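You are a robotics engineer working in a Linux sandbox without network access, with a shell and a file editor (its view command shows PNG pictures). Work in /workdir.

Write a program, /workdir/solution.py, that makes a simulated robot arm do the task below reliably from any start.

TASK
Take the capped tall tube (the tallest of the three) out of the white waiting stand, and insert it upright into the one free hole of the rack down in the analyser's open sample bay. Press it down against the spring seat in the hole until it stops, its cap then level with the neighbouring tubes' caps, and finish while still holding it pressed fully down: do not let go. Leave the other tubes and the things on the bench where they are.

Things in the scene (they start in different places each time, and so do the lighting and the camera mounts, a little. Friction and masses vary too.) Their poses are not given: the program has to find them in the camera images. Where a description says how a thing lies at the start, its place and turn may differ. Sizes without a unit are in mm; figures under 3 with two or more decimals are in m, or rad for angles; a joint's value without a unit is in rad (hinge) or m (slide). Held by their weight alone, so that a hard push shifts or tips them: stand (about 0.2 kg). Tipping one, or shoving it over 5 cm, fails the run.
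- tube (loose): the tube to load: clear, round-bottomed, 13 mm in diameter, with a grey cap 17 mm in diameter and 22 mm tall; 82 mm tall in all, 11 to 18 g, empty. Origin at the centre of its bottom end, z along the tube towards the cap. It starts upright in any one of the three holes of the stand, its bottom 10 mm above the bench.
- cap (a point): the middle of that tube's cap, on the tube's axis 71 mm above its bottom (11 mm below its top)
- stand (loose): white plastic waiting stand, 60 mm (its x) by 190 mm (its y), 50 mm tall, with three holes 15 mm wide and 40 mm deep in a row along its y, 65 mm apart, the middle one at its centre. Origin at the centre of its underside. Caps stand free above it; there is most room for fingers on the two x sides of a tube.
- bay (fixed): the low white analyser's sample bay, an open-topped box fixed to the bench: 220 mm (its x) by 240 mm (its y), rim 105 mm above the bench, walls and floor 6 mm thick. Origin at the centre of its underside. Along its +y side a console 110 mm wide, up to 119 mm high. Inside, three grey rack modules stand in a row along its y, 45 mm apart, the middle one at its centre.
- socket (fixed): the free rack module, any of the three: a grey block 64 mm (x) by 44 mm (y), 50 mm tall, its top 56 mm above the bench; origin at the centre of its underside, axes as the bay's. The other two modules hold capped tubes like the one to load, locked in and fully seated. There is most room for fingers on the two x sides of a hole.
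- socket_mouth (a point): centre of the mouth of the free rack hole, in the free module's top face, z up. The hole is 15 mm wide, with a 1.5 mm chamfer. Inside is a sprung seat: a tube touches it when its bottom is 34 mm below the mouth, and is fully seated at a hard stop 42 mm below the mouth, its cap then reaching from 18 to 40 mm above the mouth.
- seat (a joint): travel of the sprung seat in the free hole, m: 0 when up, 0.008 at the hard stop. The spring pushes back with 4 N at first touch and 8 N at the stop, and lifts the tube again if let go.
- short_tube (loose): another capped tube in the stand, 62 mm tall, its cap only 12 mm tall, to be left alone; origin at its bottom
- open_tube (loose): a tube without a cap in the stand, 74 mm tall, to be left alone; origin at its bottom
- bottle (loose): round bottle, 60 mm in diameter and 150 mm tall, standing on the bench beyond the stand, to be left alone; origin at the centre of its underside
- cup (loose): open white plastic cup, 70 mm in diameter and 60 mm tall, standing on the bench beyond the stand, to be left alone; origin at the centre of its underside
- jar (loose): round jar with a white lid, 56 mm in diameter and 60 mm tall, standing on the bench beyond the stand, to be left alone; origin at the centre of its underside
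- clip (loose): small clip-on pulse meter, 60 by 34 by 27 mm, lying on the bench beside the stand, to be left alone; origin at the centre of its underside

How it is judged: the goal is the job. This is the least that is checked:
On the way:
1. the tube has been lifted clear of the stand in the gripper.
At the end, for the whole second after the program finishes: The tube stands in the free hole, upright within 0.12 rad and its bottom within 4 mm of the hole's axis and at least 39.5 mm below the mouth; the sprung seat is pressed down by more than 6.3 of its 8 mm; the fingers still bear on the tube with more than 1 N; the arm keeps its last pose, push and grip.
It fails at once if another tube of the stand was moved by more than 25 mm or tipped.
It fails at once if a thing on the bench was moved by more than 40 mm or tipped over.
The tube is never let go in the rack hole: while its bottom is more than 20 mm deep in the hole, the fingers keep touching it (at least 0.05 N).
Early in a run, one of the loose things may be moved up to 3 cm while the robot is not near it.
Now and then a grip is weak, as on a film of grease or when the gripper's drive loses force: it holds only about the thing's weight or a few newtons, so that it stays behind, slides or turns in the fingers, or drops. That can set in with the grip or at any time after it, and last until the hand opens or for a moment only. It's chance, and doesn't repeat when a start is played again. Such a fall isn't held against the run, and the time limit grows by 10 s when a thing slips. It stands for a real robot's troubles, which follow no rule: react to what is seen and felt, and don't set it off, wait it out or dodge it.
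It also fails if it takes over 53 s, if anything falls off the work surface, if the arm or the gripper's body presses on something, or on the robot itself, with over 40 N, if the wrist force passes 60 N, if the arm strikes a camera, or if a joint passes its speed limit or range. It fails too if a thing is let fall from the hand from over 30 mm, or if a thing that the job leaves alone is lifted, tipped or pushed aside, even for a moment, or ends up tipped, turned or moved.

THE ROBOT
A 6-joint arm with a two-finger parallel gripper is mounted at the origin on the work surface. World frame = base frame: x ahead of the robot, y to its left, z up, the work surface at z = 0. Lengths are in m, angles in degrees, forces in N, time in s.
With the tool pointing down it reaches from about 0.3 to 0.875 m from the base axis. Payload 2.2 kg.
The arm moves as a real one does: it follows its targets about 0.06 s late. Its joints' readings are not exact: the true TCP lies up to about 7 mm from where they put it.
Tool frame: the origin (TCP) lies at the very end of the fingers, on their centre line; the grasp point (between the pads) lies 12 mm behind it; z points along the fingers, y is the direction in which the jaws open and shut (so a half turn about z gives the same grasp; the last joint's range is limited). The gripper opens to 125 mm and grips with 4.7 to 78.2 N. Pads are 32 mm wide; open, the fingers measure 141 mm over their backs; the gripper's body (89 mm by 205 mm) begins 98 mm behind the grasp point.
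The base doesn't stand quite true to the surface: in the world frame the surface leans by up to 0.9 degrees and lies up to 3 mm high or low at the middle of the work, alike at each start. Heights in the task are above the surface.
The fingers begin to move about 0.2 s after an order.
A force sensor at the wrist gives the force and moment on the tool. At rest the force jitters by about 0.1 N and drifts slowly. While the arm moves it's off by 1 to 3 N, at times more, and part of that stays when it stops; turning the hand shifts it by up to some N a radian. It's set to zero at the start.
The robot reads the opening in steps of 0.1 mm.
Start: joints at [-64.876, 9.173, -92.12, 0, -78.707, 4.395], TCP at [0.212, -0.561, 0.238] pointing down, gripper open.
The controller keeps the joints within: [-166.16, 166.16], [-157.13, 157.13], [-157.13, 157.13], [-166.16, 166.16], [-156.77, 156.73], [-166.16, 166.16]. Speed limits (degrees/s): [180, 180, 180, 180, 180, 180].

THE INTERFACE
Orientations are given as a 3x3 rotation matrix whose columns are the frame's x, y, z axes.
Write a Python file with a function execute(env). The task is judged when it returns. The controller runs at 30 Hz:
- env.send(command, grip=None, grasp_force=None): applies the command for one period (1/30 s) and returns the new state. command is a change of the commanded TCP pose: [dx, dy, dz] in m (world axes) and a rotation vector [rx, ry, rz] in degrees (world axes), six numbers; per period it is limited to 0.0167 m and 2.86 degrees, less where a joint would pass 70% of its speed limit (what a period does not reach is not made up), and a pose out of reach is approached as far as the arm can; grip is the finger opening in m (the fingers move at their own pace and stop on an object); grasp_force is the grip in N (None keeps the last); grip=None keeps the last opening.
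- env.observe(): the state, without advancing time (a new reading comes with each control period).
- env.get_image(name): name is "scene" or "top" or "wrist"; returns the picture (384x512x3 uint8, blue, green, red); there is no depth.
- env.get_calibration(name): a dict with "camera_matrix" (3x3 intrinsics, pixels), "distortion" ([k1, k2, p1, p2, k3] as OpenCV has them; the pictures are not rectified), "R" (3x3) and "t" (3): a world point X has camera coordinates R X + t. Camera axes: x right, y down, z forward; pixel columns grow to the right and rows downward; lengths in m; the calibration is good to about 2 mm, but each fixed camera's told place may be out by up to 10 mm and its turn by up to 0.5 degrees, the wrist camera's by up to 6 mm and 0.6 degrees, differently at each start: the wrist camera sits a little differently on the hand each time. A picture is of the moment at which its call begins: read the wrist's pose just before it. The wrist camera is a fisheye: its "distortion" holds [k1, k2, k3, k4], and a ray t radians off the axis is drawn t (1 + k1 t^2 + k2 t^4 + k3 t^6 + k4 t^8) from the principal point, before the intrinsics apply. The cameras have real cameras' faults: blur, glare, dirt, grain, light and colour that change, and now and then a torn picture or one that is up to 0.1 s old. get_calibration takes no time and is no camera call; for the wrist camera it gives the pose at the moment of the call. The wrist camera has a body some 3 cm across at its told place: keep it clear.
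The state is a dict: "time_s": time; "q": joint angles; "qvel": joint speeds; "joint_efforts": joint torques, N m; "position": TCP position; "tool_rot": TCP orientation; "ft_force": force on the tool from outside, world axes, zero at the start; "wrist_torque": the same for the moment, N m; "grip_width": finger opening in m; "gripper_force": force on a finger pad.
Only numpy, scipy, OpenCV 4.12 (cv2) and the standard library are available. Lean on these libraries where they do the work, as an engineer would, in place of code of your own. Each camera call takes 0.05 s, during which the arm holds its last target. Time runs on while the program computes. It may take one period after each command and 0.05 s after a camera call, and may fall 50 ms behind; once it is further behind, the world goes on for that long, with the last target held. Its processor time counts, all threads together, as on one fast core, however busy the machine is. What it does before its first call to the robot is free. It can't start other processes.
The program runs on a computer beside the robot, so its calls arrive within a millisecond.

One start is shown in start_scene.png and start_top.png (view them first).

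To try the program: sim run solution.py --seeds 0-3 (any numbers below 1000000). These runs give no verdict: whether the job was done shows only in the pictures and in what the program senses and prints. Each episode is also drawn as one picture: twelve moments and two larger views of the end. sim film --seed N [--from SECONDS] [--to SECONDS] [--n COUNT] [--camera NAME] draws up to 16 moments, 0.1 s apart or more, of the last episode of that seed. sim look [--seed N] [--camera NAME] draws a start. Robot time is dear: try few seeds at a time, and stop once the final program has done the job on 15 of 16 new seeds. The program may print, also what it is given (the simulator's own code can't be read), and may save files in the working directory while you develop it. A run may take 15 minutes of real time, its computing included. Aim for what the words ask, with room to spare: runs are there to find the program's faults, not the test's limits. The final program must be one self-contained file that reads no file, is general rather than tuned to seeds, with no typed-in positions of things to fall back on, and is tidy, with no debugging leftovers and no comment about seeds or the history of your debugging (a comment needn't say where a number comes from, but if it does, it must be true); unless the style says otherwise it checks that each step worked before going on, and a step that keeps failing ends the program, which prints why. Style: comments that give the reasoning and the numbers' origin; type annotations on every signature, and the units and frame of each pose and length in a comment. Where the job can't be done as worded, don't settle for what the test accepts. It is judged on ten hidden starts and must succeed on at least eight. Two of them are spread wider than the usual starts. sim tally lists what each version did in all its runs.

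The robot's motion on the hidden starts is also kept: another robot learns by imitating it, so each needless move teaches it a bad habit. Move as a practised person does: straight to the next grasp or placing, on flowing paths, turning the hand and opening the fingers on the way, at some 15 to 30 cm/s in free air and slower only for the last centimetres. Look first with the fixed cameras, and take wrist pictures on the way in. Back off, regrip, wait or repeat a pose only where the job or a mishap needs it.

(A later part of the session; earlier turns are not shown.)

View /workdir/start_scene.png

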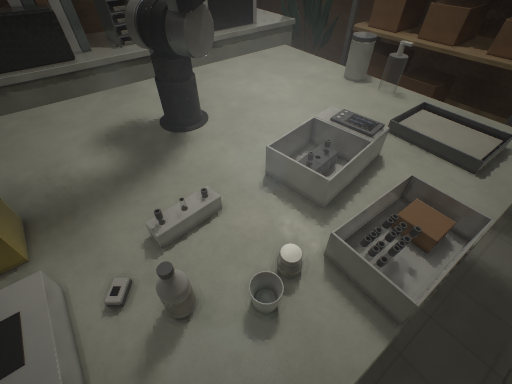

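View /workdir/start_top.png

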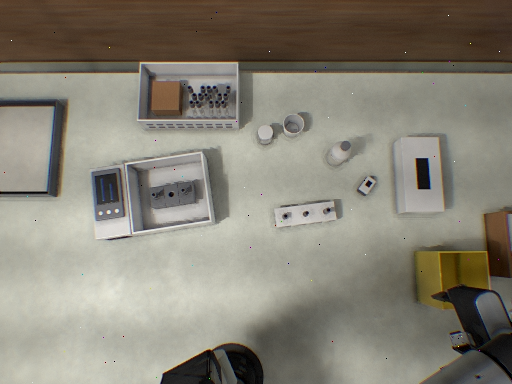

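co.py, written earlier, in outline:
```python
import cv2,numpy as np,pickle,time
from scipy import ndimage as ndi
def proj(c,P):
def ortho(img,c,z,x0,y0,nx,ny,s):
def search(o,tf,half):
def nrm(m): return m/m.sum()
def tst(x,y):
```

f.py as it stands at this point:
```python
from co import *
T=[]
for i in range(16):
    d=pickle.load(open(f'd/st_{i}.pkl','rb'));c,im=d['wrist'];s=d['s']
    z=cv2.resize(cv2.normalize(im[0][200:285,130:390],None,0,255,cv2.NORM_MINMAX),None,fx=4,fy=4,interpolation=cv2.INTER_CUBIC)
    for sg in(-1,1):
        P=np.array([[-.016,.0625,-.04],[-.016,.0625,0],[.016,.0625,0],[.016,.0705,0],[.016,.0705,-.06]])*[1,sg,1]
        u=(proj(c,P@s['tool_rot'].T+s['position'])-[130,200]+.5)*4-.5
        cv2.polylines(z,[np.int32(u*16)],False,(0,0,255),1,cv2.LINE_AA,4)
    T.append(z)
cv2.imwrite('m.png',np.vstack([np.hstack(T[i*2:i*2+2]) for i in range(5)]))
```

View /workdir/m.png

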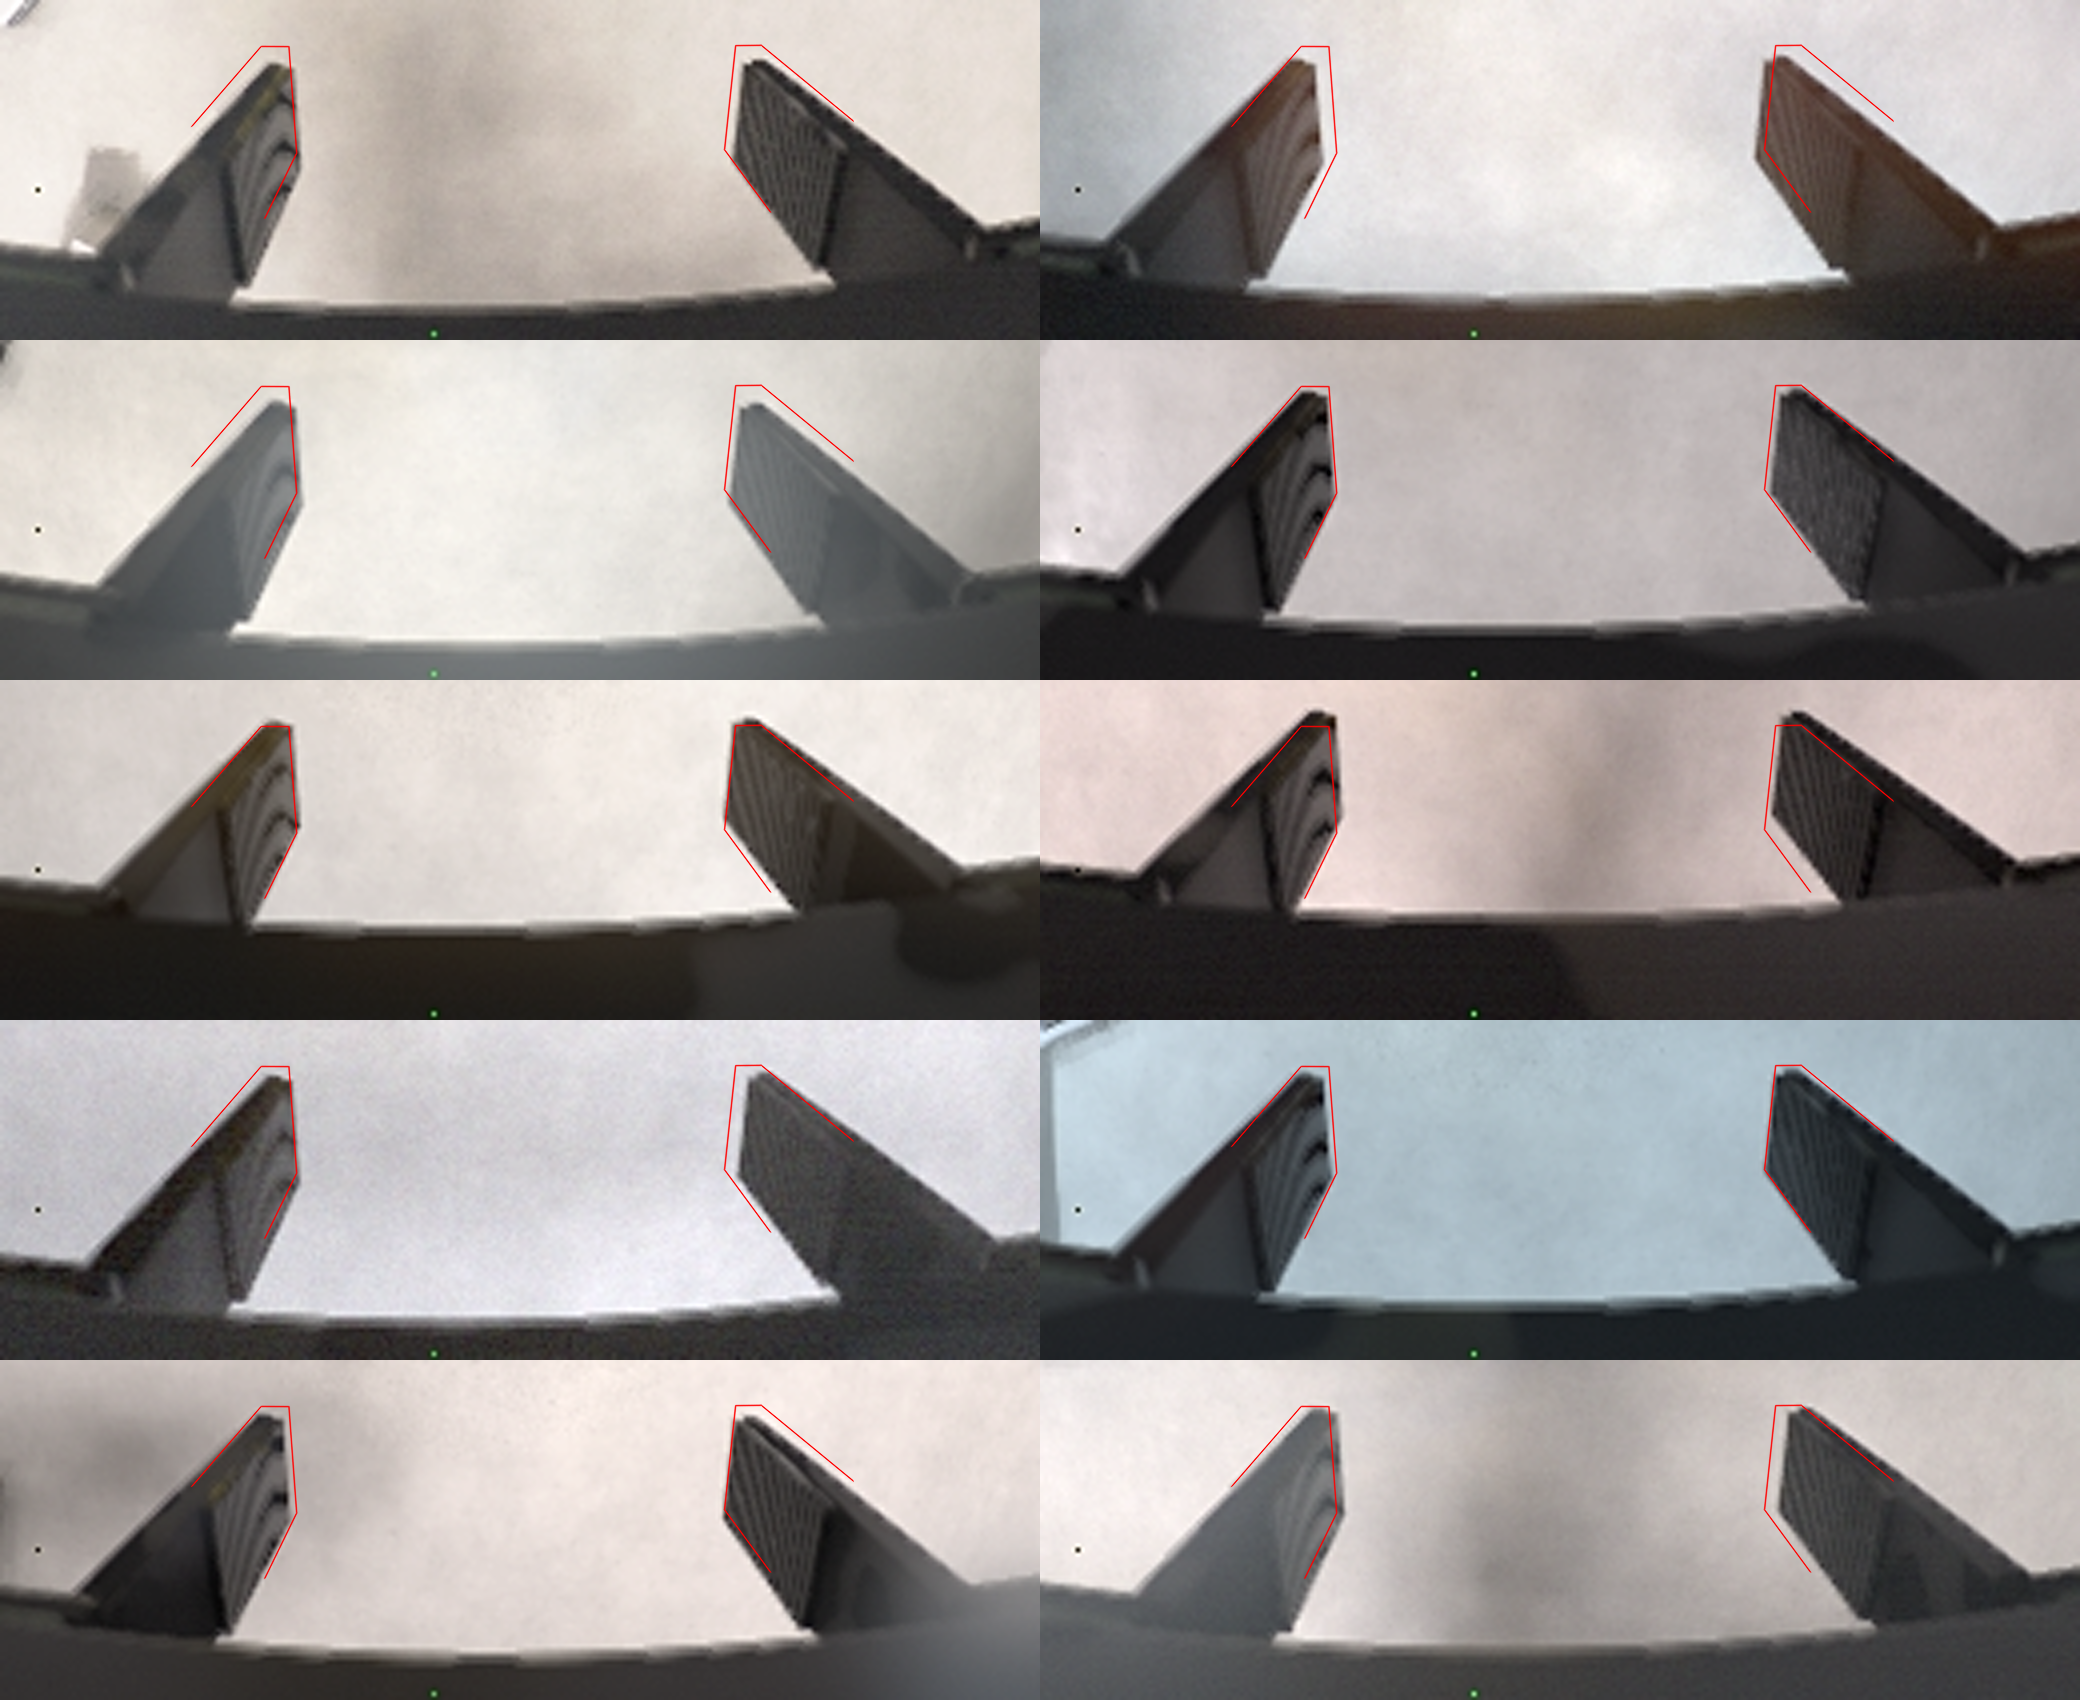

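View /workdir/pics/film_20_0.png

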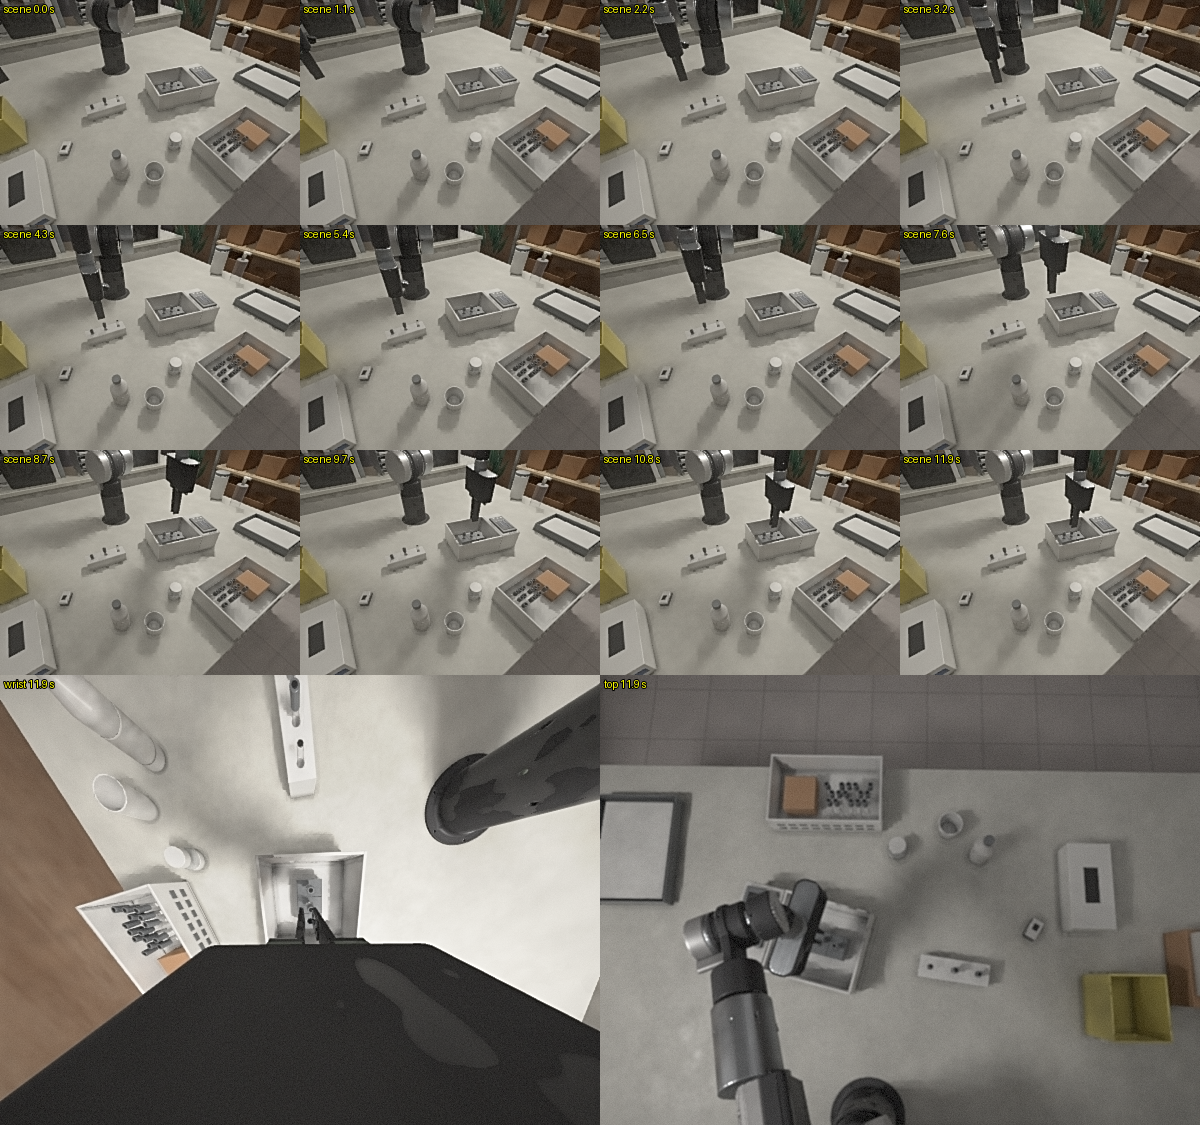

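```bash
cd /workdir; cat > f2.py <<'E'
from co import *
from scipy.optimize import least_squares
from scipy.spatial.transform import Rotation as Ro
D=[pickle.load(open(f'd/st_{i}.pkl','rb')) for i in range(16)]
c=D[0]['wrist'][0];s=D[0]['s'];Rt=c['R']@s['tool_rot'];C=s['tool_rot'].T@(-c['R'].T@c['t']-s['position'])
def cam(p):
    R=Rt@Ro.from_rotvec(p[3:],degrees=True).as_matrix().T
    return dict(c,R=R,t=-R@(C+p[:3]*1e-3))
def model(q):
    a,b,cc,e,bx,an=q;w=62.5;P=[];N=[]
    def L(A,B,n,out):
        P.append(np.linspace(A,B,n));N.append(np.tile(np.r_[np.subtract(B,A),out],(n,1)))
    for g in(-1,1):
        L([-10,g*w,0],[10,g*w,0],12,[0,-g,0])
        L([-a,g*w,-6],[-b,g*w,-45],12,[-1,0,0])
        L([16,g*(w+cc),-10],[16,g*(w+e),-70],16,[0,g,0])
        L([an,g*(w+2),0],[an,g*(w+6),0],4,[1,0,0])
    L([bx,-25,-110],[bx,15,-110],20,[1,0,0])
    return np.vstack(P)*1e-3,np.vstack(N)
def meas(img,cm,P,N,reach):
    u=proj(cm,P);t=proj(cm,P+N[:,:3]*1e-5)-u;t/=np.linalg.norm(t,axis=1)[:,None];n=t[:,::-1]*[1,-1]
    n*=np.sign(((proj(cm,P+N[:,3:]*1e-3)-u)*n).sum(1))[:,None]
    k=np.arange(-reach,reach+.01,.1);Q=u[:,None]+k[None,:,None]*n[:,None]
    f=lambda Q:ndi.map_coordinates(img,[Q[...,1],Q[...,0]],order=3)
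    g=f(Q+n[:,None]*.5)-f(Q-n[:,None]*.5)
    return u+k[g.argmax(1)][:,None]*n,n
I=[cv2.GaussianBlur(cv2.cvtColor(d['wrist'][1][0],cv2.COLOR_BGR2GRAY).astype(float),(0,0),.7) for d in D]
x=np.r_[15,16,8,8,16,14.5,np.zeros(96)]
for reach in(8,6,4,3):
    P,N=model(x[:6]);M=[meas(I[i],cam(x[6+6*i:12+6*i]),P,N,reach) for i in range(16)]
    def res(x):
        P,_=model(x[:6]);p=x[6:].reshape(16,6)
        return np.concatenate([((proj(cam(p[i]),P)-M[i][0])*M[i][1]).sum(1)/.5 for i in range(16)]+[(p/[3,3,3,.35,.35,.35]).ravel()])
    r=least_squares(res,x,loss='soft_l1');x=r.x
np.set_printoptions(precision=2,suppress=True,linewidth=150)
print(x[:6]);print(x[6:].reshape(16,6));print(x[6:].reshape(16,6).mean(0));e=r.fun[:-96].reshape(16,-1)*.5;print(e.std(1),e.mean(0))
E
python3 f2.py
```

```text
[14.3  14.32  8.4  11.55 16.16 16.64]
[[-4.53 -2.82 -3.09 -0.25  2.97  0.12]
 [ 3.75  3.16  2.6  -0.21 -0.03  0.13]
 [ 6.47 -1.12  1.3   0.23 -0.3  -0.27]
 [ 0.82 -0.73  4.13 -0.18  0.06  0.15]
 [-1.77 -0.88 -4.3  -0.17  0.57  0.23]
 [-4.85 -1.72 -2.27  0.14  0.57 -0.16]
 [ 1.81 -2.04  6.13 -0.08 -0.06  0.27]
 [ 0.49  1.62  2.63  0.06  0.37  0.31]
 [ 2.81  2.01  3.12  0.3  -0.01 -0.27]
 [ 2.44 -2.41  3.96  0.18 -0.52  0.01]
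 [ 4.74  3.2  -1.07 -0.21 -0.06  0.24]
 [ 6.21 -1.4  -0.04  0.41 -0.08 -0.08]
 [-0.88 -0.05  5.34 -0.1   0.12 -0.04]
 [ 2.67 -3.21  5.25  0.18 -0.49 -0.05]
 [ 4.93 -1.86  3.33 -0.11 -0.38  0.07]
 [-0.53  4.65  4.62 -0.16  0.45 -0.04]]
[ 1.54 -0.22  1.98  0.    0.2   0.04]
[0.94 0.22 0.17 0.17 0.18 0.22 0.18 0.23 0.27 0.16 0.14 0.16 0.16 0.16 0.21 0.2 ] [ 0.05  0.07  0.07  0.04  0.01 -0.05 -0.05 -0.02  0.02  0.06  0.06  0.01 -0.03 -0.01  0.02  0.02  0.01 -0.01 -0.02  0.    0.    0.01  0.03 -0.01
 -0.03 -0.03 -0.   -0.02  0.03  0.04  0.04  0.06  0.07  0.05  0.06  0.04  0.04  0.02  0.1   0.08  0.56  0.01 -0.24 -0.26 -0.01 -0.02 -0.02 -0.02
  0.01  0.01 -0.   -0.01 -0.01 -0.    0.01  0.    0.02  0.01  0.    0.03  0.02  0.01 -0.    0.   -0.01 -0.    0.03 -0.04 -0.06 -0.03 -0.04 -0.04
 -0.05 -0.02 -0.01  0.01  0.02  0.02  0.03  0.04  0.07  0.06  0.09  0.1   0.71 -0.04 -0.23 -0.16 -0.17 -0.1   0.15  0.03 -0.02 -0.   -0.06 -0.05
  0.03 -0.08  0.22  0.26  0.19 -0.05 -0.21 -0.01 -0.05  0.28 -0.09  0.01]
```

```bash
cd /workdir; sed -i 's/a,b,cc,e,bx,an=q;w=62.5/a,b,cc,e,bx,an=q;a=b=15;w=62.5/; s/L(\[-10,g\*w,0\],\[10,g\*w,0\]/L([-10,g*w,-1.5],[10,g*w,-1.5]/; s/(w+2),0/(w+3.5),0/; s/^x=np.r_\[15,16,8,8,16,14.5,np.zeros(96)\]/x=np.r_[15,15,8.4,11.5,16,16,5,-2,np.zeros(94)]/' f2.py; python3 f2.py | head -19; python3 -c "
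import pickle,numpy as np
np.set_printoptions(precision=2,suppress=True,linewidth=150)
L,log=pickle.load(open('d/ex_0.pkl','rb'))
for s in log[:12]+log[66:108]: print(round(s['time_s'],3),s['position']*1e3,np.degrees(s['tool_rot'][:2,2]),s['ft_force'],s['grip_width'])"
```

```text
[-831.99 -392.91    7.47   10.63   14.31   15.64]
[[ 4.34 -2.44  2.05 -0.24 -0.14  0.21]
 [ 2.96  3.43  0.9  -0.14  0.01  0.14]
 [ 5.63 -1.   -0.32  0.28 -0.26 -0.3 ]
 [ 0.05 -0.69  2.37 -0.15  0.09  0.11]
 [-2.8  -0.72 -6.21 -0.11  0.69  0.2 ]
 [-5.9  -1.77 -4.18  0.14  0.69 -0.21]
 [ 0.95 -1.95  4.44 -0.04  0.01  0.23]
 [-0.4   1.63  0.84  0.08  0.45  0.28]
 [ 2.07  2.21  1.38  0.35  0.02 -0.27]
 [ 1.63 -2.35  2.26  0.21 -0.47 -0.04]
 [ 3.91  3.52 -2.82 -0.13 -0.01  0.25]
 [ 5.43 -1.11 -1.69  0.49 -0.04 -0.08]
 [-1.68  0.09  3.55 -0.06  0.17 -0.06]
 [ 1.94 -2.98  3.56  0.26 -0.47 -0.08]
 [ 4.08 -1.66  1.7  -0.07 -0.32  0.07]
 [-1.42  4.63  2.88 -0.15  0.53 -0.08]]
[ 1.3  -0.07  0.67  0.05  0.06  0.02]
[0.16 0.21 0.13 0.14 0.19 0.22 0.14 0.15 0.21 0.15 0.12 0.19 0.12 0.24 0.19 0.17] [ 0.07  0.06  0.05  0.03 -0.03 -0.06 -0.07 -0.01  0.02  0.03  0.03  0.01 -0.08 -0.04 -0.02 -0.02 -0.02 -0.05 -0.06 -0.06 -0.03 -0.03 -0.02 -0.05
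0.408 [ 212.89 -560.14  234.57] [-0.03  0.39] [-0.27 -0.15 -0.01] 0.12500799999999998
0.442 [ 212.91 -560.13  234.57] [-0.03  0.39] [-0.26 -0.11 -0.03] 0.12500799999999998
0.475 [ 212.92 -560.12  234.6 ] [-0.03  0.38] [-0.01 -0.44 -0.51] 0.12500799999999998
0.508 [ 212.93 -559.97  234.86] [-0.03  0.35] [-0.52 -0.67 -0.63] 0.12500799999999998
0.542 [ 213.09 -559.4   235.43] [-0.04  0.3 ] [-0.97 -0.96 -0.69] 0.12500799999999998
0.575 [ 213.72 -558.31  236.06] [-0.04  0.23] [-1.12 -0.37 -0.28] 0.12500799999999998
0.608 [ 214.78 -556.75  236.51] [-0.02  0.16] [-0.75 -0.69  0.38] 0.121888
0.642 [ 216.   -554.64  236.71] [0.   0.11] [-0.49 -0.27  0.35] 0.11564799999999999
0.675 [ 217.3  -552.03  236.71] [0.01 0.09] [-1.1  -0.39  0.34] 0.10795199999999999
0.708 [ 218.75 -549.09  236.6 ] [0.01 0.07] [-1.11 -0.75  0.22] 0.09952799999999999
0.742 [ 220.4  -545.87  236.43] [0.01 0.06] [-1.23 -0.78 -0.09] 0.09068799999999999
0.775 [ 222.23 -542.39  236.23] [0.01 0.04] [-1.09 -0.37  0.47] 0.08163999999999999
2.608 [ 383.99 -234.06  206.06] [ 0.02 -0.35] [ 0.45  0.14 -0.36] 0.050024
2.642 [ 385.01 -232.2   205.83] [ 0.01 -0.36] [ 0.54  0.32 -0.2 ] 0.050024
2.675 [ 385.83 -230.76  205.6 ] [ 0.01 -0.37] [ 0.73  0.38 -0.29] 0.050024
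2.708 [ 386.39 -229.67  205.4 ] [-0.   -0.37] [ 0.43  0.36 -0.51] 0.050024
2.742 [ 386.76 -228.92  205.31] [-0.01 -0.38] [ 0.51  0.48 -0.59] 0.050024
2.775 [ 387.   -228.57  205.29] [-0.01 -0.39] [ 0.61  0.32 -0.46] 0.050024
2.808 [ 387.05 -228.61  205.27] [-0.01 -0.4 ] [ 0.44  0.14 -0.02] 0.050024
2.842 [ 386.95 -228.88  205.19] [-0.03 -0.42] [ 0.23 -0.59  0.1 ] 0.050024
2.875 [ 386.83 -228.96  204.98] [-0.06 -0.42] [ 0.17 -0.69 -0.08] 0.050024
2.908 [ 386.79 -228.78  204.75] [-0.08 -0.4 ] [ 0.4  -0.17 -0.21] 0.050024
2.942 [ 386.74 -228.77  204.59] [-0.1  -0.39] [ 0.48  0.03 -0.24] 0.050024
3.025 [ 386.71 -228.8   204.36] [-0.13 -0.38] [ 0.39 -0.25  0.08] 0.050024
3.058 [ 386.74 -228.78  204.22] [-0.13 -0.38] [0.18 0.06 0.12] 0.050024
3.092 [ 386.97 -228.98  203.97] [-0.1 -0.4] [0.28 0.11 0.54] 0.050024
3.125 [ 387.32 -229.16  203.31] [-0.06 -0.42] [ 0.43 -0.25  0.78] 0.050024
3.158 [ 387.57 -229.21  202.  ] [-0.03 -0.43] [ 0.37 -0.29  0.7 ] 0.050024
3.192 [ 387.55 -229.2   200.01] [-0.03 -0.43] [ 0.45 -0.5   1.  ] 0.050024
3.225 [ 387.34 -229.14  197.46] [-0.06 -0.42] [ 0.36 -0.65  0.82] 0.050024
3.258 [ 387.06 -229.07  194.51] [-0.1 -0.4] [ 0.59 -0.04  0.56] 0.050024
3.292 [ 386.79 -229.01  191.31] [-0.13 -0.38] [ 0.34 -0.23  0.15] 0.050024
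3.325 [ 386.58 -228.97  187.94] [-0.16 -0.37] [ 0.73 -0.67  0.03] 0.050024
3.358 [ 386.42 -228.93  184.46] [-0.18 -0.36] [ 0.23 -0.62 -0.08] 0.050024
3.392 [ 386.3  -228.91  180.94] [-0.2  -0.35] [-0.02 -0.33  0.27] 0.050024
3.425 [ 386.2  -228.9   177.42] [-0.21 -0.34] [ 0.01 -0.2   0.26] 0.050024
3.458 [ 386.13 -228.89  173.95] [-0.22 -0.34] [ 0.29 -0.03  0.04] 0.050024
3.492 [ 386.06 -228.87  170.56] [-0.23 -0.33] [ 0.37  0.22 -0.41] 0.050024
3.525 [ 386.01 -228.86  167.33] [-0.24 -0.33] [ 0.62 -0.11 -0.56] 0.050024
3.558 [ 385.97 -228.84  164.29] [-0.24 -0.32] [ 0.53 -0.69 -0.52] 0.050024
3.592 [ 385.93 -228.83  161.5 ] [-0.25 -0.32] [ 0.15  0.07 -0.36] 0.050024
3.625 [ 385.9  -228.81  159.02] [-0.25 -0.31] [ 0.08 -0.33 -0.99] 0.050024
3.658 [ 385.87 -228.8   156.91] [-0.26 -0.31] [ 0.08 -0.29 -0.84] 0.050024
3.692 [ 385.84 -228.79  155.21] [-0.26 -0.31] [ 0.25 -0.32 -0.61] 0.050024
3.725 [ 385.82 -228.77  153.99] [-0.26 -0.31] [-0.01 -0.18 -0.71] 0.050024
3.758 [ 385.81 -228.76  153.3 ] [-0.27 -0.3 ] [ 0.31 -0.12 -0.78] 0.050024
3.792 [ 385.86 -228.79  153.15] [-0.26 -0.31] [ 0.16 -0.09 -0.58] 0.050024
3.825 [ 386.08 -228.91  153.43] [-0.23 -0.33] [ 0.26 -0.15 -0.04] 0.050024
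3.858 [ 386.42 -229.08  153.71] [-0.19 -0.35] [ 0.55 -0.28  0.52] 0.050024
3.892 [ 386.49 -229.11  153.68] [-0.18 -0.35] [ 0.7  -0.31  0.24] 0.050024
3.925 [ 386.19 -228.96  153.41] [-0.21 -0.33] [ 0.06 -0.05 -0.26] 0.050024
4.008 [ 386.27 -229.    153.48] [-0.2  -0.34] [0.31 0.1  0.01] 0.050024
4.042 [ 386.45 -229.1   153.65] [-0.18 -0.35] [ 0.31 -0.09  0.46] 0.050024
4.075 [ 386.63 -229.17  153.56] [-0.15 -0.36] [ 0.11 -0.04  0.34] 0.050024
```

```bash
cd /workdir; cat > p1.py <<'E'
"""Load the tall capped tube from the waiting stand into the analyser's free rack hole.

The fixed cameras place the stand and the rack to within some 2 cm. The wrist camera,
its mounting corrected against the fingers it sees, refines each on the way in. The
wrist force guides the tube into the hole and tells when it is on the hard stop.

Lengths are in m, angles in rad, forces in N, times in s, and poses in the world frame,
unless a comment says otherwise. Sizes of things are the task's, unless marked as measured.
"""
from __future__ import annotations

from itertools import permutations
from typing import Any, Callable, NamedTuple

import cv2
import numpy as np
from scipy.ndimage import map_coordinates
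from scipy.optimize import least_squares
from scipy.spatial.transform import Rotation

Array = np.ndarray

PERIOD = 1 / 30  # s
UP = np.array([0.0, 0.0, 1.0])
# The controller's first target is the stated start pose (m, world). The reading
# differs from it by 3.5 mm of sag that goes once the arm moves, so it cannot serve.
START_TARGET = np.array([0.212, -0.561, 0.238])

# Tubes (m). DOT_RADIUS is the dark centre of a cap's top, measured in wrist pictures.
TUBE_LENGTH, TUBE_RADIUS, CAP_HEIGHT, CAP_RADIUS, DOT_RADIUS = 0.082, 0.0065, 0.022, 0.0085, 0.005
HOLE_RADIUS = 0.0075
# Per kind of tube: the heights of its top and of its cap's lower edge (m above the bench).
TUBE_HEIGHTS = {"tall": (0.092, 0.070), "short": (0.072, 0.060), "open": (0.084, 0.084),
                "seated": (0.096, 0.074)}
# The bay: half sizes along its x and y, rim height above the bench, wall thickness (m).
BAY_HALF, RIM_HEIGHT, WALL = np.array([0.110, 0.120]), 0.105, 0.006
SEAT_DEPTH, STOP_DEPTH = 0.034, 0.042  # m below the mouth: first touch, hard stop

# Stand and bay lie with their long sides across the robot; this allows 45 degrees of turn.
YAWS = np.radians(np.arange(-45, 46, 3))
CELL = 0.003  # m per cell of a plan view: what one pixel of the top camera covers
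PLAN_ORIGIN, PLAN_CELLS = np.array([0.15, -0.60]), (240, 400)  # m, world x y: the reach ahead


class StepFailed(Exception):
    """A step that cannot be made to work; the message says why."""


class Block(NamedTuple):
    """A block with three holes in a row along its y (m, its own frame)."""
    half: tuple[float, float]  # half sizes along x and y
    top: float  # height of the top face above the bench
    pitch: float  # between holes
    shade: float  # rough log brightness against its surroundings


STAND = Block((0.030, 0.095), 0.050, 0.065, 0.15)
RACK = Block((0.032, 0.067), 0.056, 0.045, -0.45)
STAND_FILLINGS = list(permutations(("tall", "short", "open")))
RACK_FILLINGS = sorted(set(permutations(("free", "seated", "seated"))))


def turn(yaw: float) -> Array:
    """Rotation matrix for a turn (rad) about z."""
    return Rotation.from_rotvec(yaw * UP).as_matrix()


def unit(v: Array) -> Array:
    return v / np.linalg.norm(v, axis=-1, keepdims=True)


def ring(centre: Any, radius: float, count: int = 16) -> Array:
    """Points of a level circle (m, in the frame of its centre)."""
    a = np.linspace(0, 2 * np.pi, count, endpoint=False)
    return np.asarray(centre) + radius * np.c_[np.cos(a), np.sin(a), 0 * a]


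class Holder(NamedTuple):
    """The stand or the rack as last seen."""
    block: Block
    origin: Array  # m, world: the point of the bench under its centre
    yaw: float  # rad, about world z
    filling: tuple[str, ...]  # what is in each hole, from its -y to its +y

    def to_world(self, points: Array) -> Array:
        """Points (m) from its own frame to the world's."""
        return points @ turn(self.yaw).T + self.origin

    def holes(self) -> list[tuple[float, str]]:
        """Each hole's y (m, its own frame) and content."""
        return [((i - 1) * self.block.pitch, kind) for i, kind in enumerate(self.filling)]

    def mouth(self, kind: str) -> Array:
        """Centre (m, world) of the mouth of the hole with this content."""
        y = self.holes()[self.filling.index(kind)][0]
        return self.to_world(np.array([0, y, self.block.top]))


# ---------------------------------------------------------------- pictures

class View(NamedTuple):
    """A grey picture and its camera: a point X (m) has camera coordinates rot X + shift."""
    grey: Array
    matrix: Array
    distortion: Array
    rot: Array
    shift: Array
    hidden: Array  # nonzero where the hand covers the picture

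    def eye(self) -> Array:
        """The camera's place (m, the frame of X)."""
        return -self.rot.T @ self.shift

    def project(self, points: Array) -> Array:
        """Pixels (column, row) of points (m, the frame of X)."""
        cam = points.reshape(-1, 3) @ self.rot.T + self.shift
        if len(self.distortion) == 4:
            rays = cam[:, :2] / np.maximum(cam[:, 2:], 1e-3)
            pixels = cv2.fisheye.distortPoints(rays[None], self.matrix, self.distortion)
        else:
            pixels = cv2.projectPoints(cam, np.zeros(3), np.zeros(3), self.matrix, self.distortion)[0]
        return pixels.reshape(*points.shape[:-1], 2)

    def scale(self, point: Array) -> float:
        """Pixels per m around a point."""
        return self.matrix[0, 0] / np.linalg.norm(point - self.eye())


def take_view(env: Any, name: str) -> View:
    """A picture with the told calibration, in the world frame."""
    told = env.get_calibration(name)
    grey = cv2.cvtColor(env.get_image(name).astype(np.float32), cv2.COLOR_BGR2GRAY)
    parts = (np.asarray(told[key], float) for key in ("camera_matrix", "distortion", "R", "t"))
    return View(grey, *parts, np.zeros(grey.shape, np.uint8))


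def log_grey(view: View) -> Array:
    """Log brightness, so that contrasts do not depend on the light; the 5 calms dark grain."""
    return np.log(view.grey + 5)


def sample(image: Array, pixels: Array) -> Array:
    return map_coordinates(image, [pixels[..., 1], pixels[..., 0]], order=1, mode="nearest")


def plan_view(view: View, height: float) -> Array:
    """The top picture laid on the plane z = height (m): columns along world x, rows along y."""
    to_camera = np.c_[view.rot[:, :2] * CELL, view.rot @ np.r_[PLAN_ORIGIN, height] + view.shift]
    maps = cv2.initUndistortRectifyMap(view.matrix, view.distortion, np.linalg.inv(to_camera),
                                       np.eye(3), PLAN_CELLS, cv2.CV_32FC1)
    return cv2.remap(log_grey(view), *maps, cv2.INTER_LINEAR, borderMode=cv2.BORDER_REPLICATE)


def sweep(score: Callable[[Array, Array, float], Array], half: tuple[float, float]) -> tuple[Array, float]:
    """Place (m, world) and yaw of the best score in the plan view.

    score(x, y, yaw) gets a kernel's cells in the thing's frame (m); half is the kernel's
    half size along world x and y (m).
    """
    nx, ny = (round(h / CELL) for h in half)
    gy, gx = np.mgrid[-ny:ny + 1, -nx:nx + 1] * CELL
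    peaks = [cv2.minMaxLoc(score(gx * np.cos(a) + gy * np.sin(a), gy * np.cos(a) - gx * np.sin(a), a))
             for a in YAWS]
    best = int(np.argmax([peak[1] for peak in peaks]))
    return np.r_[PLAN_ORIGIN + CELL * np.array(peaks[best][3]), 0], YAWS[best]


def contrast(plan: Array, light: Array, dark: Array) -> Array:
    """At each cell, the mean under the mask `light` less that under `dark`."""
    return cv2.filter2D(plan, -1, (light / light.sum() - dark / dark.sum()).astype(np.float32))


def find_stand(top: View) -> Holder:
    """The stand is white on a pale bench, so look for its row of three dark spots."""
    plan = plan_view(top, 0.075)  # m: about the height of the caps
    y, x = np.mgrid[-8:9, -8:9] * CELL
    radius = np.hypot(x, y)
    # A spot is darker than the stand's top on each of its four sides; an edge is not.
    spots = np.min([contrast(plan, (radius > 0.014) & (radius < 0.025) & side, radius < 0.007)
                    for side in (x > abs(y), -x > abs(y), y > abs(x), -y > abs(x))], axis=0)
    spots = cv2.GaussianBlur(cv2.dilate(spots, np.ones((3, 3))), (0, 0), 1)  # the tubes' heights differ

    def score(x: Array, y: Array, yaw: float) -> Array:
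        dx, dy = STAND.pitch / CELL * turn(yaw)[:2, 1]
        row = [cv2.warpAffine(spots, np.array([[1, 0, k * dx], [0, 1, k * dy]]), PLAN_CELLS)
               for k in (-1, 0, 1)]
        return np.min(row, axis=0) + 0.3 * np.mean(row, axis=0)

    return Holder(STAND, *sweep(score, (0, 0)), STAND_FILLINGS[0])


def find_rack(top: View) -> Holder:
    """Look for the bay's rim, whatever its contrast, with a darker block in its middle."""
    rim, floor = cv2.GaussianBlur(plan_view(top, RIM_HEIGHT), (0, 0), 0.7), plan_view(top, RACK.top)
    slope = cv2.Sobel(rim, -1, 1, 0, scale=1 / 8) + 1j * cv2.Sobel(rim, -1, 0, 1, scale=1 / 8)
    # Squaring drops an edge's sign; edges over 3% a cell all count about alike.
    edges = slope ** 2 / (abs(slope) ** 2 + 0.03 ** 2)
    (hx, hy), (rx, ry) = BAY_HALF - WALL / 2, RACK.half

    def score(x: Array, y: Array, yaw: float) -> Array:
        walls = (((abs(abs(x) - hx) < CELL) & (abs(y) < hy)).astype(np.float32)
                 - ((abs(abs(y) - hy) < CELL) & (abs(x) < hx)))
        facing_x = (edges * complex(np.exp(-2j * yaw))).real.astype(np.float32)
        outside = np.maximum(abs(x) - rx, abs(y) - ry)
        darker = contrast(floor, (outside > 0) & (outside < 0.02), outside <= 0)
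        # The limit keeps the console's black screen from outweighing the rim.
        return cv2.filter2D(facing_x, -1, walls / abs(walls).sum()) + np.minimum(darker, 0.25)

    return Holder(RACK, *sweep(score, (0.16, 0.16)), RACK_FILLINGS[0])


def shapes(holder: Holder) -> list[tuple[Array, float]]:
    """Convex shapes (m, world) with rough log brightness, in the order to paint them."""
    block = holder.block
    corners = np.c_[np.array([[1, 1], [1, -1], [-1, -1], [-1, 1]]) * block.half, [block.top] * 4]
    parts = [(corners, block.shade)]
    for y, kind in holder.holes():
        parts.append((ring([0, y, block.top], HOLE_RADIUS), -1.4 if kind == "free" else -0.6))
    for y, kind in holder.holes():
        if kind == "free":
            continue
        top, low = TUBE_HEIGHTS[kind]
        if kind != "open":
            lid = ring([0, y, top], CAP_RADIUS)
            parts += [(np.r_[lid, ring([0, y, low], CAP_RADIUS)], -0.8), (lid, -0.45)]
        parts.append((ring([0, y, top], DOT_RADIUS), -1.4))
    return [(holder.to_world(points), shade) for points, shade in parts]


def match(view: View, candidates: list[Holder], reach: float) -> tuple[Array, list[Holder]]:
    """Paint each candidate and slide it up to `reach` (m) over the picture.

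    Returns each one's best correlation, and the candidates moved level to where that is.
    """
    centre = candidates[0].origin + candidates[0].block.top * UP
    scale = view.scale(centre)
    margin, blur = int(reach * scale) + 1, 0.008 * scale  # px; detail under 8 mm, not shading
    drawings = [[(view.project(points), shade) for points, shade in shapes(c)] for c in candidates]
    extent = np.vstack([pixels for drawing in drawings for pixels, _ in drawing])
    corner = np.floor(extent.min(0) - 1.5 * blur)
    size = np.ceil(extent.max(0) + 1.5 * blur - corner).astype(int)

    window = (tuple((size + 2 * margin).tolist()), tuple(corner + (size - 1) / 2))
    patch = cv2.getRectSubPix(log_grey(view), *window)
    seen = (cv2.getRectSubPix(view.hidden, *window) == 0).astype(np.float32)
    local = cv2.GaussianBlur(patch * seen, (0, 0), blur) / (cv2.GaussianBlur(seen, (0, 0), blur) + 1e-6)
    patch = (patch - local) * seen
    per_metre = (view.project(centre + 0.01 * np.eye(3)[:2]) - view.project(centre)).T / 0.01

    scores, moved = [], []
    for candidate, drawing in zip(candidates, drawings):
        canvas = np.zeros(4 * size[::-1], np.float32)  # fourfold, as a cap is some 6 px wide
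        for pixels, shade in drawing:
            hull = cv2.convexHull(np.rint(4 * (pixels - corner) + 1.5).astype(np.int32))
            cv2.fillConvexPoly(canvas, hull, shade)
        template = cv2.resize(canvas, tuple(size.tolist()), interpolation=cv2.INTER_AREA)
        template = cv2.GaussianBlur(template, (0, 0), 0.6) - cv2.GaussianBlur(template, (0, 0), blur)
        _, best, _, place = cv2.minMaxLoc(cv2.matchTemplate(patch, template, cv2.TM_CCOEFF_NORMED))
        shift = np.linalg.solve(per_metre, np.array(place) - margin)
        scores.append(best)
        moved.append(candidate._replace(origin=candidate.origin + np.r_[shift, 0]))
    return np.array(scores), moved


# An outline is a table with a row per point: the point (m), the edge's direction, the direction
# to its lighter side (three columns each), and 1, or 0 if either side may be the lighter.

def line_edge(start: Any, end: Any, light: Any, count: int, signed: bool = True) -> Array:
    row = np.r_[unit(np.subtract(end, start)), light, signed]
    return np.c_[np.linspace(start, end, count), np.tile(row, (count, 1))]


def disc_edge(centre: Any, radius: float) -> Array:
    """Outline of a level dark disc (m)."""
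    out = ring([0, 0, 0], 1)
    return np.c_[ring(centre, radius), np.cross(UP, out), out, np.ones(len(out))]


def rectangle_edge(half: Any, height: float) -> Array:
    """Outline of a level rectangle (m), a point every 6 mm, short of the corners."""
    (hx, hy), (ex, ey) = half, np.subtract(half, 0.006)
    return np.vstack([side for s in (-1, 1) for side in (
        line_edge([s * hx, -ey, height], [s * hx, ey, height], [s, 0, 0], int(ey / 0.003), False),
        line_edge([-ex, s * hy, height], [ex, s * hy, height], [0, s, 0], int(ex / 0.003), False))])


def fit_outline(view: View, outline: Array, place: Callable[[Array, Array], Array], start: Array,
                spread: Array, reaches: tuple[float, ...]) -> tuple[Array, float]:
    """Fit a pose to the picture's edges; returns it and the share of points within 0.8 px.

    place(pose, points) takes the outline's points to the view's frame. The pose is expected
    within `spread` of zero. Each round looks for edges within its reach (px) of the last.
    """
    grey = cv2.GaussianBlur(view.grey, (0, 0), 0.7)
    pose, share = start, 0.0
    for reach in reaches:
        pixels, ahead, lighter = (view.project(place(pose, outline[:, :3] + 1e-3 * step))
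                                  for step in (0, outline[:, 3:6], outline[:, 6:9]))
        normal = unit(ahead - pixels)[:, ::-1] * [1, -1]
        normal *= np.sign(np.sum((lighter - pixels) * normal, axis=1, keepdims=True))
        steps = np.arange(-reach - 0.5, reach + 0.55, 0.1)
        across = pixels[:, None] + steps[:, None] * normal[:, None]
        profile = sample(grey, across)
        rise = profile[:, 10:] - profile[:, :-10]  # over one pixel
        rise = np.where(outline[:, 9:] > 0, rise, abs(rise))
        peak = rise.argmax(axis=1)
        visible = ~sample(view.hidden, across[:, ::10]).any(axis=1)
        use = visible & (peak > 0) & (peak < rise.shape[1] - 1)
        if use.sum() < 8:
            return start, 0.0
        points, normal = outline[use, :3], normal[use]
        found = pixels[use] + steps[peak[use] + 5, None] * normal

        def misfit(scaled: Array) -> Array:
            gaps = np.sum((view.project(place(scaled * spread, points)) - found) * normal, axis=1)
            return np.r_[gaps / 0.4, scaled / 2]  # a good edge is found to 0.4 px

        result = least_squares(misfit, pose / spread, loss="cauchy", max_nfev=8)
        pose = result.x * spread
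        share = np.sum(abs(result.fun[:len(points)]) < 2) / visible.sum()
    return pose, share


def refine(view: View, holder: Holder) -> tuple[Holder, float]:
    """Place, height and yaw from the edges in a wrist picture, and the share of them that fit.

    The height comes from the apparent size. It matters: bench and arm may be out by 1 cm
    together, and as the camera looks aslant a third of that would show up sideways.
    """
    block = holder.block
    parts = [rectangle_edge(block.half, block.top)]
    for y, kind in holder.holes():
        if kind == "free":  # the dark disc takes in about half the chamfer
            parts.append(disc_edge([0, y, block.top], HOLE_RADIUS + 0.0007))
        else:
            parts.append(disc_edge([0, y, TUBE_HEIGHTS[kind][0]], DOT_RADIUS))
    if block is RACK:
        parts += [rectangle_edge(BAY_HALF - inset, RIM_HEIGHT)[::3] for inset in (0, WALL)]

    def moved(change: Array) -> Holder:
        return holder._replace(origin=holder.origin + change[:3], yaw=holder.yaw + change[3])

    change, share = fit_outline(view, np.vstack(parts), lambda c, points: moved(c).to_world(points),
                                np.zeros(4), np.array([0.01, 0.01, 0.01, 0.05]), (3, 2, 1.5))
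    return moved(change), share


def hand_outline(opening: float) -> Array:
    """The hand's dark silhouette for the wrist camera (m, tool frame; measured in its pictures)."""
    parts = [line_edge([0.0143, -0.025, -0.110], [0.0143, 0.015, -0.110], [1, 0, 0], 20)]
    for s in (-1, 1):
        y = s * opening / 2
        parts += [line_edge([-0.010, y, -0.0015], [0.010, y, -0.0015], [0, -s, 0], 12),  # pad's end
                  line_edge([-0.015, y, -0.006], [-0.015, y, -0.045], [-1, 0, 0], 12),  # pad's far side
                  line_edge([0.016, y + s * 0.0075, -0.010], [0.016, y + s * 0.0106, -0.070],
                            [0, s, 0], 16)]  # finger's back
    return np.vstack(parts)


def correct_mount(view: View, opening: float) -> tuple[View, float]:
    """Correct a wrist view (tool frame) so that the hand lies where the picture shows it."""
    outline, eye = hand_outline(opening), view.eye()

    def place(error: Array, points: Array) -> Array:
        return Rotation.from_rotvec(error[3:]).apply(points - eye) + eye + error[:3]

    # The mount's error may move the fingers by 8 px: first find the best sideways shift.
    shifts = np.c_[np.mgrid[-9:10:1.5, -9:10:1.5].reshape(2, -1).T * 1e-3, np.zeros(169)]
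    light, dark = (sample(log_grey(view), view.project(outline[:, :3] + d * outline[:, 6:9] + shifts[:, None]))
                   for d in (0.002, -0.002))
    start = np.r_[shifts[np.sum(light - dark, axis=1).argmax()], 0, 0, 0]
    error, share = fit_outline(view, outline, place, start, np.repeat([0.003, 0.004], 3), (3, 2))
    rot = view.rot @ Rotation.from_rotvec(error[3:]).as_matrix()
    return view._replace(rot=rot, shift=view.rot @ place(error, np.zeros(3)) + view.shift), share


def hand_mask(view: View, opening: float, holding: bool) -> Array:
    """The pixels of a wrist view (tool frame) that the hand and a tube in it may cover."""
    half = opening / 2 - 0.0005
    boxes = [((-0.017, 0.017), (s * half, s * (half + 0.012)), (-0.115, 0.001)) for s in (-1, 1)]
    boxes += [((-0.2, 0.018), (y, y + 0.05), (-0.11, -0.11)) for y in np.arange(-0.1, 0.1, 0.05)]
    if holding:
        boxes.append(((-0.009, 0.009), (-0.008, 0.008), (-0.03, 0.055)))
    mask = np.zeros_like(view.hidden)
    for box in boxes:  # ranges of x, y and z (m, tool frame)
        corners = np.stack(np.meshgrid(*box), axis=-1).reshape(-1, 3)
        cv2.fillConvexPoly(mask, cv2.convexHull(np.rint(view.project(corners)).astype(np.int32)), 255)
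    return mask
E
cat > t1.py <<'E'
from p1 import *
import pickle,time
np.set_printoptions(precision=2,suppress=True,linewidth=170)
cv2.setNumThreads(1)
class E:
    def __init__(s,c,i): s.c,s.i=c,i
    def get_calibration(s,n): return s.c
    def get_image(s,n): return s.i
V=lambda c,i:take_view(E(c,i),'')
def tool(v,s): return v._replace(rot=v.rot@s['tool_rot'],shift=v.rot@s['position']+v.shift)
if __name__=='__main__':
 for i in range(16):
    d=pickle.load(open(f'd/st_{i}.pkl','rb'));top,sc,w=(V(d[n][0],d[n][1][0]) for n in('top','scene','wrist'))
    t=time.process_time();out=[]
    for f,F in((find_stand,STAND_FILLINGS),(find_rack,RACK_FILLINGS)):
        h=f(top);C=[h._replace(filling=k) for k in F]
        a,m=match(top,C,.012);b,_=match(sc,C,.03);k=np.argmax(a+b);out.append(m[k])
        print(i,m[k].origin*1e3,round(np.degrees(h.yaw)),F[k],a,b,round(time.process_time()-t,2))
    mt,sh=correct_mount(tool(w,d['s']),.125);print('   ',(mt.eye()-tool(w,d['s']).eye())*1e3,sh,round(time.process_time()-t,2))
    if i<2:
        for j,(s,c,im) in enumerate(pickle.load(open(f'd/ex_{i}.pkl','rb'))[0]):
            if j==0: continue
            t=time.process_time()
            R=mt.rot@s['tool_rot'].T;v=V(c,im)._replace(rot=R,shift=mt.shift-R@s['position'],hidden=hand_mask(mt,s['grip_width'],False))
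            h,F=(out[0],STAND_FILLINGS) if j<5 else (out[1],RACK_FILLINGS)
            a,m=match(v,[h._replace(filling=k) for k in F],.04);h,sh=refine(v,m[a.argmax()])
            print('      ',j,a,h.origin*1e3,round(np.degrees(h.yaw),2),round(sh,2),round(time.process_time()-t,3))
E
OMP_NUM_THREADS=1 python3 t1.py
```

```text
0 [ 386.98 -224.89    0.  ] -9 ('short', 'tall', 'open') [0.66 0.67 0.72 0.69 0.72 0.69] [0.54 0.36 0.79 0.51 0.44 0.34] 0.07
0 [458.84 138.02   0.  ] -15 ('seated', 'seated', 'free') [0.25 0.25 0.33] [0.27 0.27 0.3 ] 0.27
    [ 4.49 -2.91  2.42] 0.98 0.28
       1 [0.63 0.63 0.71 0.61 0.68 0.58] [ 384.66 -220.74   -1.53] -7.05 0.84 0.019
       2 [0.61 0.6  0.72 0.59 0.65 0.54] [ 384.83 -220.94   -2.68] -7.23 0.84 0.019
       3 [0.58 0.6  0.74 0.62 0.68 0.56] [ 384.48 -221.67   -2.65] -7.38 0.85 0.019
       4 [0.52 0.56 0.61 0.57 0.62 0.55] [ 384.77 -221.05    0.1 ] -7.0 0.8 0.017
       5 [0.25 0.31 0.51] [451.28 140.08  -1.58] -12.84 0.83 0.013
       6 [0.23 0.36 0.52] [451.05 139.76  -1.52] -12.91 0.86 0.013
       7 [0.21 0.33 0.49] [450.6  139.34  -1.45] -12.81 0.88 0.014
1 [ 417. -147.    0.] -3 ('short', 'tall', 'open') [0.73 0.72 0.78 0.78 0.79 0.76] [0.49 0.35 0.77 0.5  0.42 0.32] 0.06
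1 [455.89 332.8    0.  ] 12 ('seated', 'free', 'seated') [0.26 0.58 0.26] [0.18 0.24 0.22] 0.26
    [2.92 3.01 1.18] 0.98 0.27
       1 [0.78 0.77 0.83 0.76 0.77 0.72] [ 420.18 -154.23   -2.5 ] -3.28 0.87 0.016
       2 [0.74 0.71 0.84 0.75 0.74 0.68] [ 419.95 -154.65   -2.54] -3.21 0.85 0.017
       3 [0.73 0.67 0.85 0.71 0.7  0.62] [ 420.5  -154.92   -2.25] -3.03 0.69 0.019
       4 [0.68 0.71 0.74 0.72 0.72 0.67] [ 419.93 -154.47   -5.21] -3.43 0.85 0.016
       5 [0.45 0.53 0.32] [457.4  322.78  -0.7 ] 13.82 0.81 0.013
       6 [0.45 0.5  0.31] [457.57 322.5   -0.77] 13.76 0.86 0.014
       7 [0.47 0.52 0.29] [457.72 322.27  -0.95] 13.85 0.81 0.014
2 [ 624.26 -132.03    0.  ] 6 ('short', 'open', 'tall') [0.7  0.69 0.72 0.76 0.69 0.74] [0.38 0.52 0.52 0.73 0.4  0.39] 0.06
2 [621.3  264.39   0.  ] -12 ('seated', 'free', 'seated') [0.34 0.44 0.3 ] [0.27 0.31 0.31] 0.26
    [ 5.77 -0.65  0.01] 1.0 0.27
3 [ 561. -267.    0.] 6 ('open', 'short', 'tall') [0.74 0.73 0.65 0.68 0.67 0.72] [0.41 0.38 0.4  0.39 0.49 0.7 ] 0.06
3 [474.15 162.33   0.  ] 3 ('free', 'seated', 'seated') [0.55 0.27 0.26] [0.37 0.21 0.23] 0.26
    [ 0.29 -0.5   2.7 ] 0.98 0.27
4 [ 479.84 -113.89    0.  ] -15 ('short', 'open', 'tall') [0.66 0.66 0.65 0.66 0.65 0.66] [0.36 0.53 0.51 0.78 0.36 0.46] 0.06
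4 [564. 258.   0.] -12 ('seated', 'seated', 'free') [0.32 0.31 0.63] [0.22 0.22 0.41] 0.25
    [-2.08 -1.18 -5.92] 0.93 0.26
5 [ 626.67 -200.92    0.  ] 9 ('tall', 'short', 'open') [0.73 0.72 0.6  0.7  0.64 0.76] [0.73 0.42 0.47 0.36 0.39 0.46] 0.06
5 [638.74 270.35   0.  ] -6 ('free', 'seated', 'seated') [0.33 0.15 0.15] [0.26 0.29 0.31] 0.25
    [-5.51 -2.46 -3.85] 0.96 0.26
6 [ 636. -213.    0.] -12 ('short', 'tall', 'open') [0.57 0.61 0.75 0.63 0.72 0.55] [0.47 0.42 0.72 0.5  0.46 0.4 ] 0.06
6 [615.07 168.15   0.  ] -3 ('free', 'seated', 'seated') [0.59 0.24 0.24] [0.4  0.27 0.22] 0.26
    [ 0.48 -2.09  4.35] 0.97 0.27
7 [ 555.21 -330.04    0.  ] 12 ('tall', 'short', 'open') [0.79 0.77 0.57 0.61 0.65 0.74] [0.68 0.32 0.38 0.35 0.39 0.35] 0.06
7 [582.4  132.59   0.  ] -6 ('seated', 'seated', 'free') [0.22 0.21 0.54] [0.28 0.21 0.38] 0.26
    [-0.09  2.38  1.04] 0.95 0.27
8 [ 513. -258.    0.] 3 ('open', 'short', 'tall') [0.74 0.73 0.65 0.71 0.68 0.76] [0.51 0.36 0.43 0.44 0.51 0.83] 0.06
8 [473.87 230.61   0.  ] 9 ('seated', 'seated', 'free') [0.29 0.23 0.66] [0.27 0.28 0.47] 0.26
    [2.06 2.39 1.72] 1.0 0.27
9 [ 621. -246.    0.] 6 ('open', 'tall', 'short') [0.59 0.65 0.58 0.53 0.65 0.54] [0.41 0.43 0.45 0.46 0.71 0.49] 0.06
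9 [618.2  129.57   0.  ] 6 ('free', 'seated', 'seated') [0.39 0.22 0.2 ] [0.26 0.2  0.21] 0.26
    [ 1.71 -2.26  2.48] 1.0 0.27
10 [ 486. -333.    0.] -15 ('open', 'short', 'tall') [0.67 0.62 0.6  0.66 0.62 0.74] [0.47 0.32 0.32 0.41 0.57 0.83] 0.06
10 [500.92 108.22   0.  ] -9 ('seated', 'free', 'seated') [0.32 0.64 0.27] [0.28 0.33 0.33] 0.25
    [ 4.21  3.55 -2.56] 1.0 0.26
11 [ 530.99 -183.21    0.  ] 0 ('open', 'tall', 'short') [0.66 0.68 0.69 0.64 0.71 0.64] [0.39 0.5  0.49 0.43 0.76 0.54] 0.06
11 [485.78 245.89   0.  ] -12 ('seated', 'free', 'seated') [0.38 0.64 0.28] [0.24 0.34 0.28] 0.26
    [ 5.53 -0.64 -1.46] 0.99 0.27
12 [ 513. -156.    0.] 18 ('short', 'tall', 'open') [0.67 0.68 0.81 0.78 0.79 0.75] [0.5  0.32 0.79 0.5  0.39 0.31] 0.06
12 [513.18 324.06   0.  ] -9 ('seated', 'seated', 'free') [0.22 0.2  0.63] [0.26 0.28 0.37] 0.26
    [-1.92  0.22  3.45] 0.98 0.27
13 [ 474. -213.    0.] 12 ('open', 'tall', 'short') [0.67 0.68 0.71 0.67 0.72 0.67] [0.34 0.46 0.43 0.32 0.83 0.57] 0.06
13 [540.29 252.28   0.  ] -6 ('seated', 'seated', 'free') [0.43 0.4  0.5 ] [0.21 0.23 0.27] 0.26
    [ 2.01 -2.69  3.89] 0.98 0.27
14 [ 411. -288.    0.] 6 ('tall', 'short', 'open') [0.72 0.71 0.58 0.61 0.62 0.68] [0.72 0.34 0.41 0.35 0.35 0.38] 0.06
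14 [474.13 128.99   0.  ] 9 ('seated', 'free', 'seated') [0.26 0.48 0.24] [0.31 0.5  0.32] 0.26
    [ 4.21 -1.84  1.91] 1.0 0.27
15 [ 402. -240.    0.] -12 ('tall', 'short', 'open') [0.69 0.69 0.63 0.64 0.63 0.63] [0.69 0.34 0.42 0.35 0.29 0.41] 0.06
15 [495.18 177.03   0.  ] -12 ('seated', 'seated', 'free') [0.27 0.26 0.62] [0.31 0.31 0.29] 0.26
    [-1.82  5.11  2.8 ] 0.97 0.27
```

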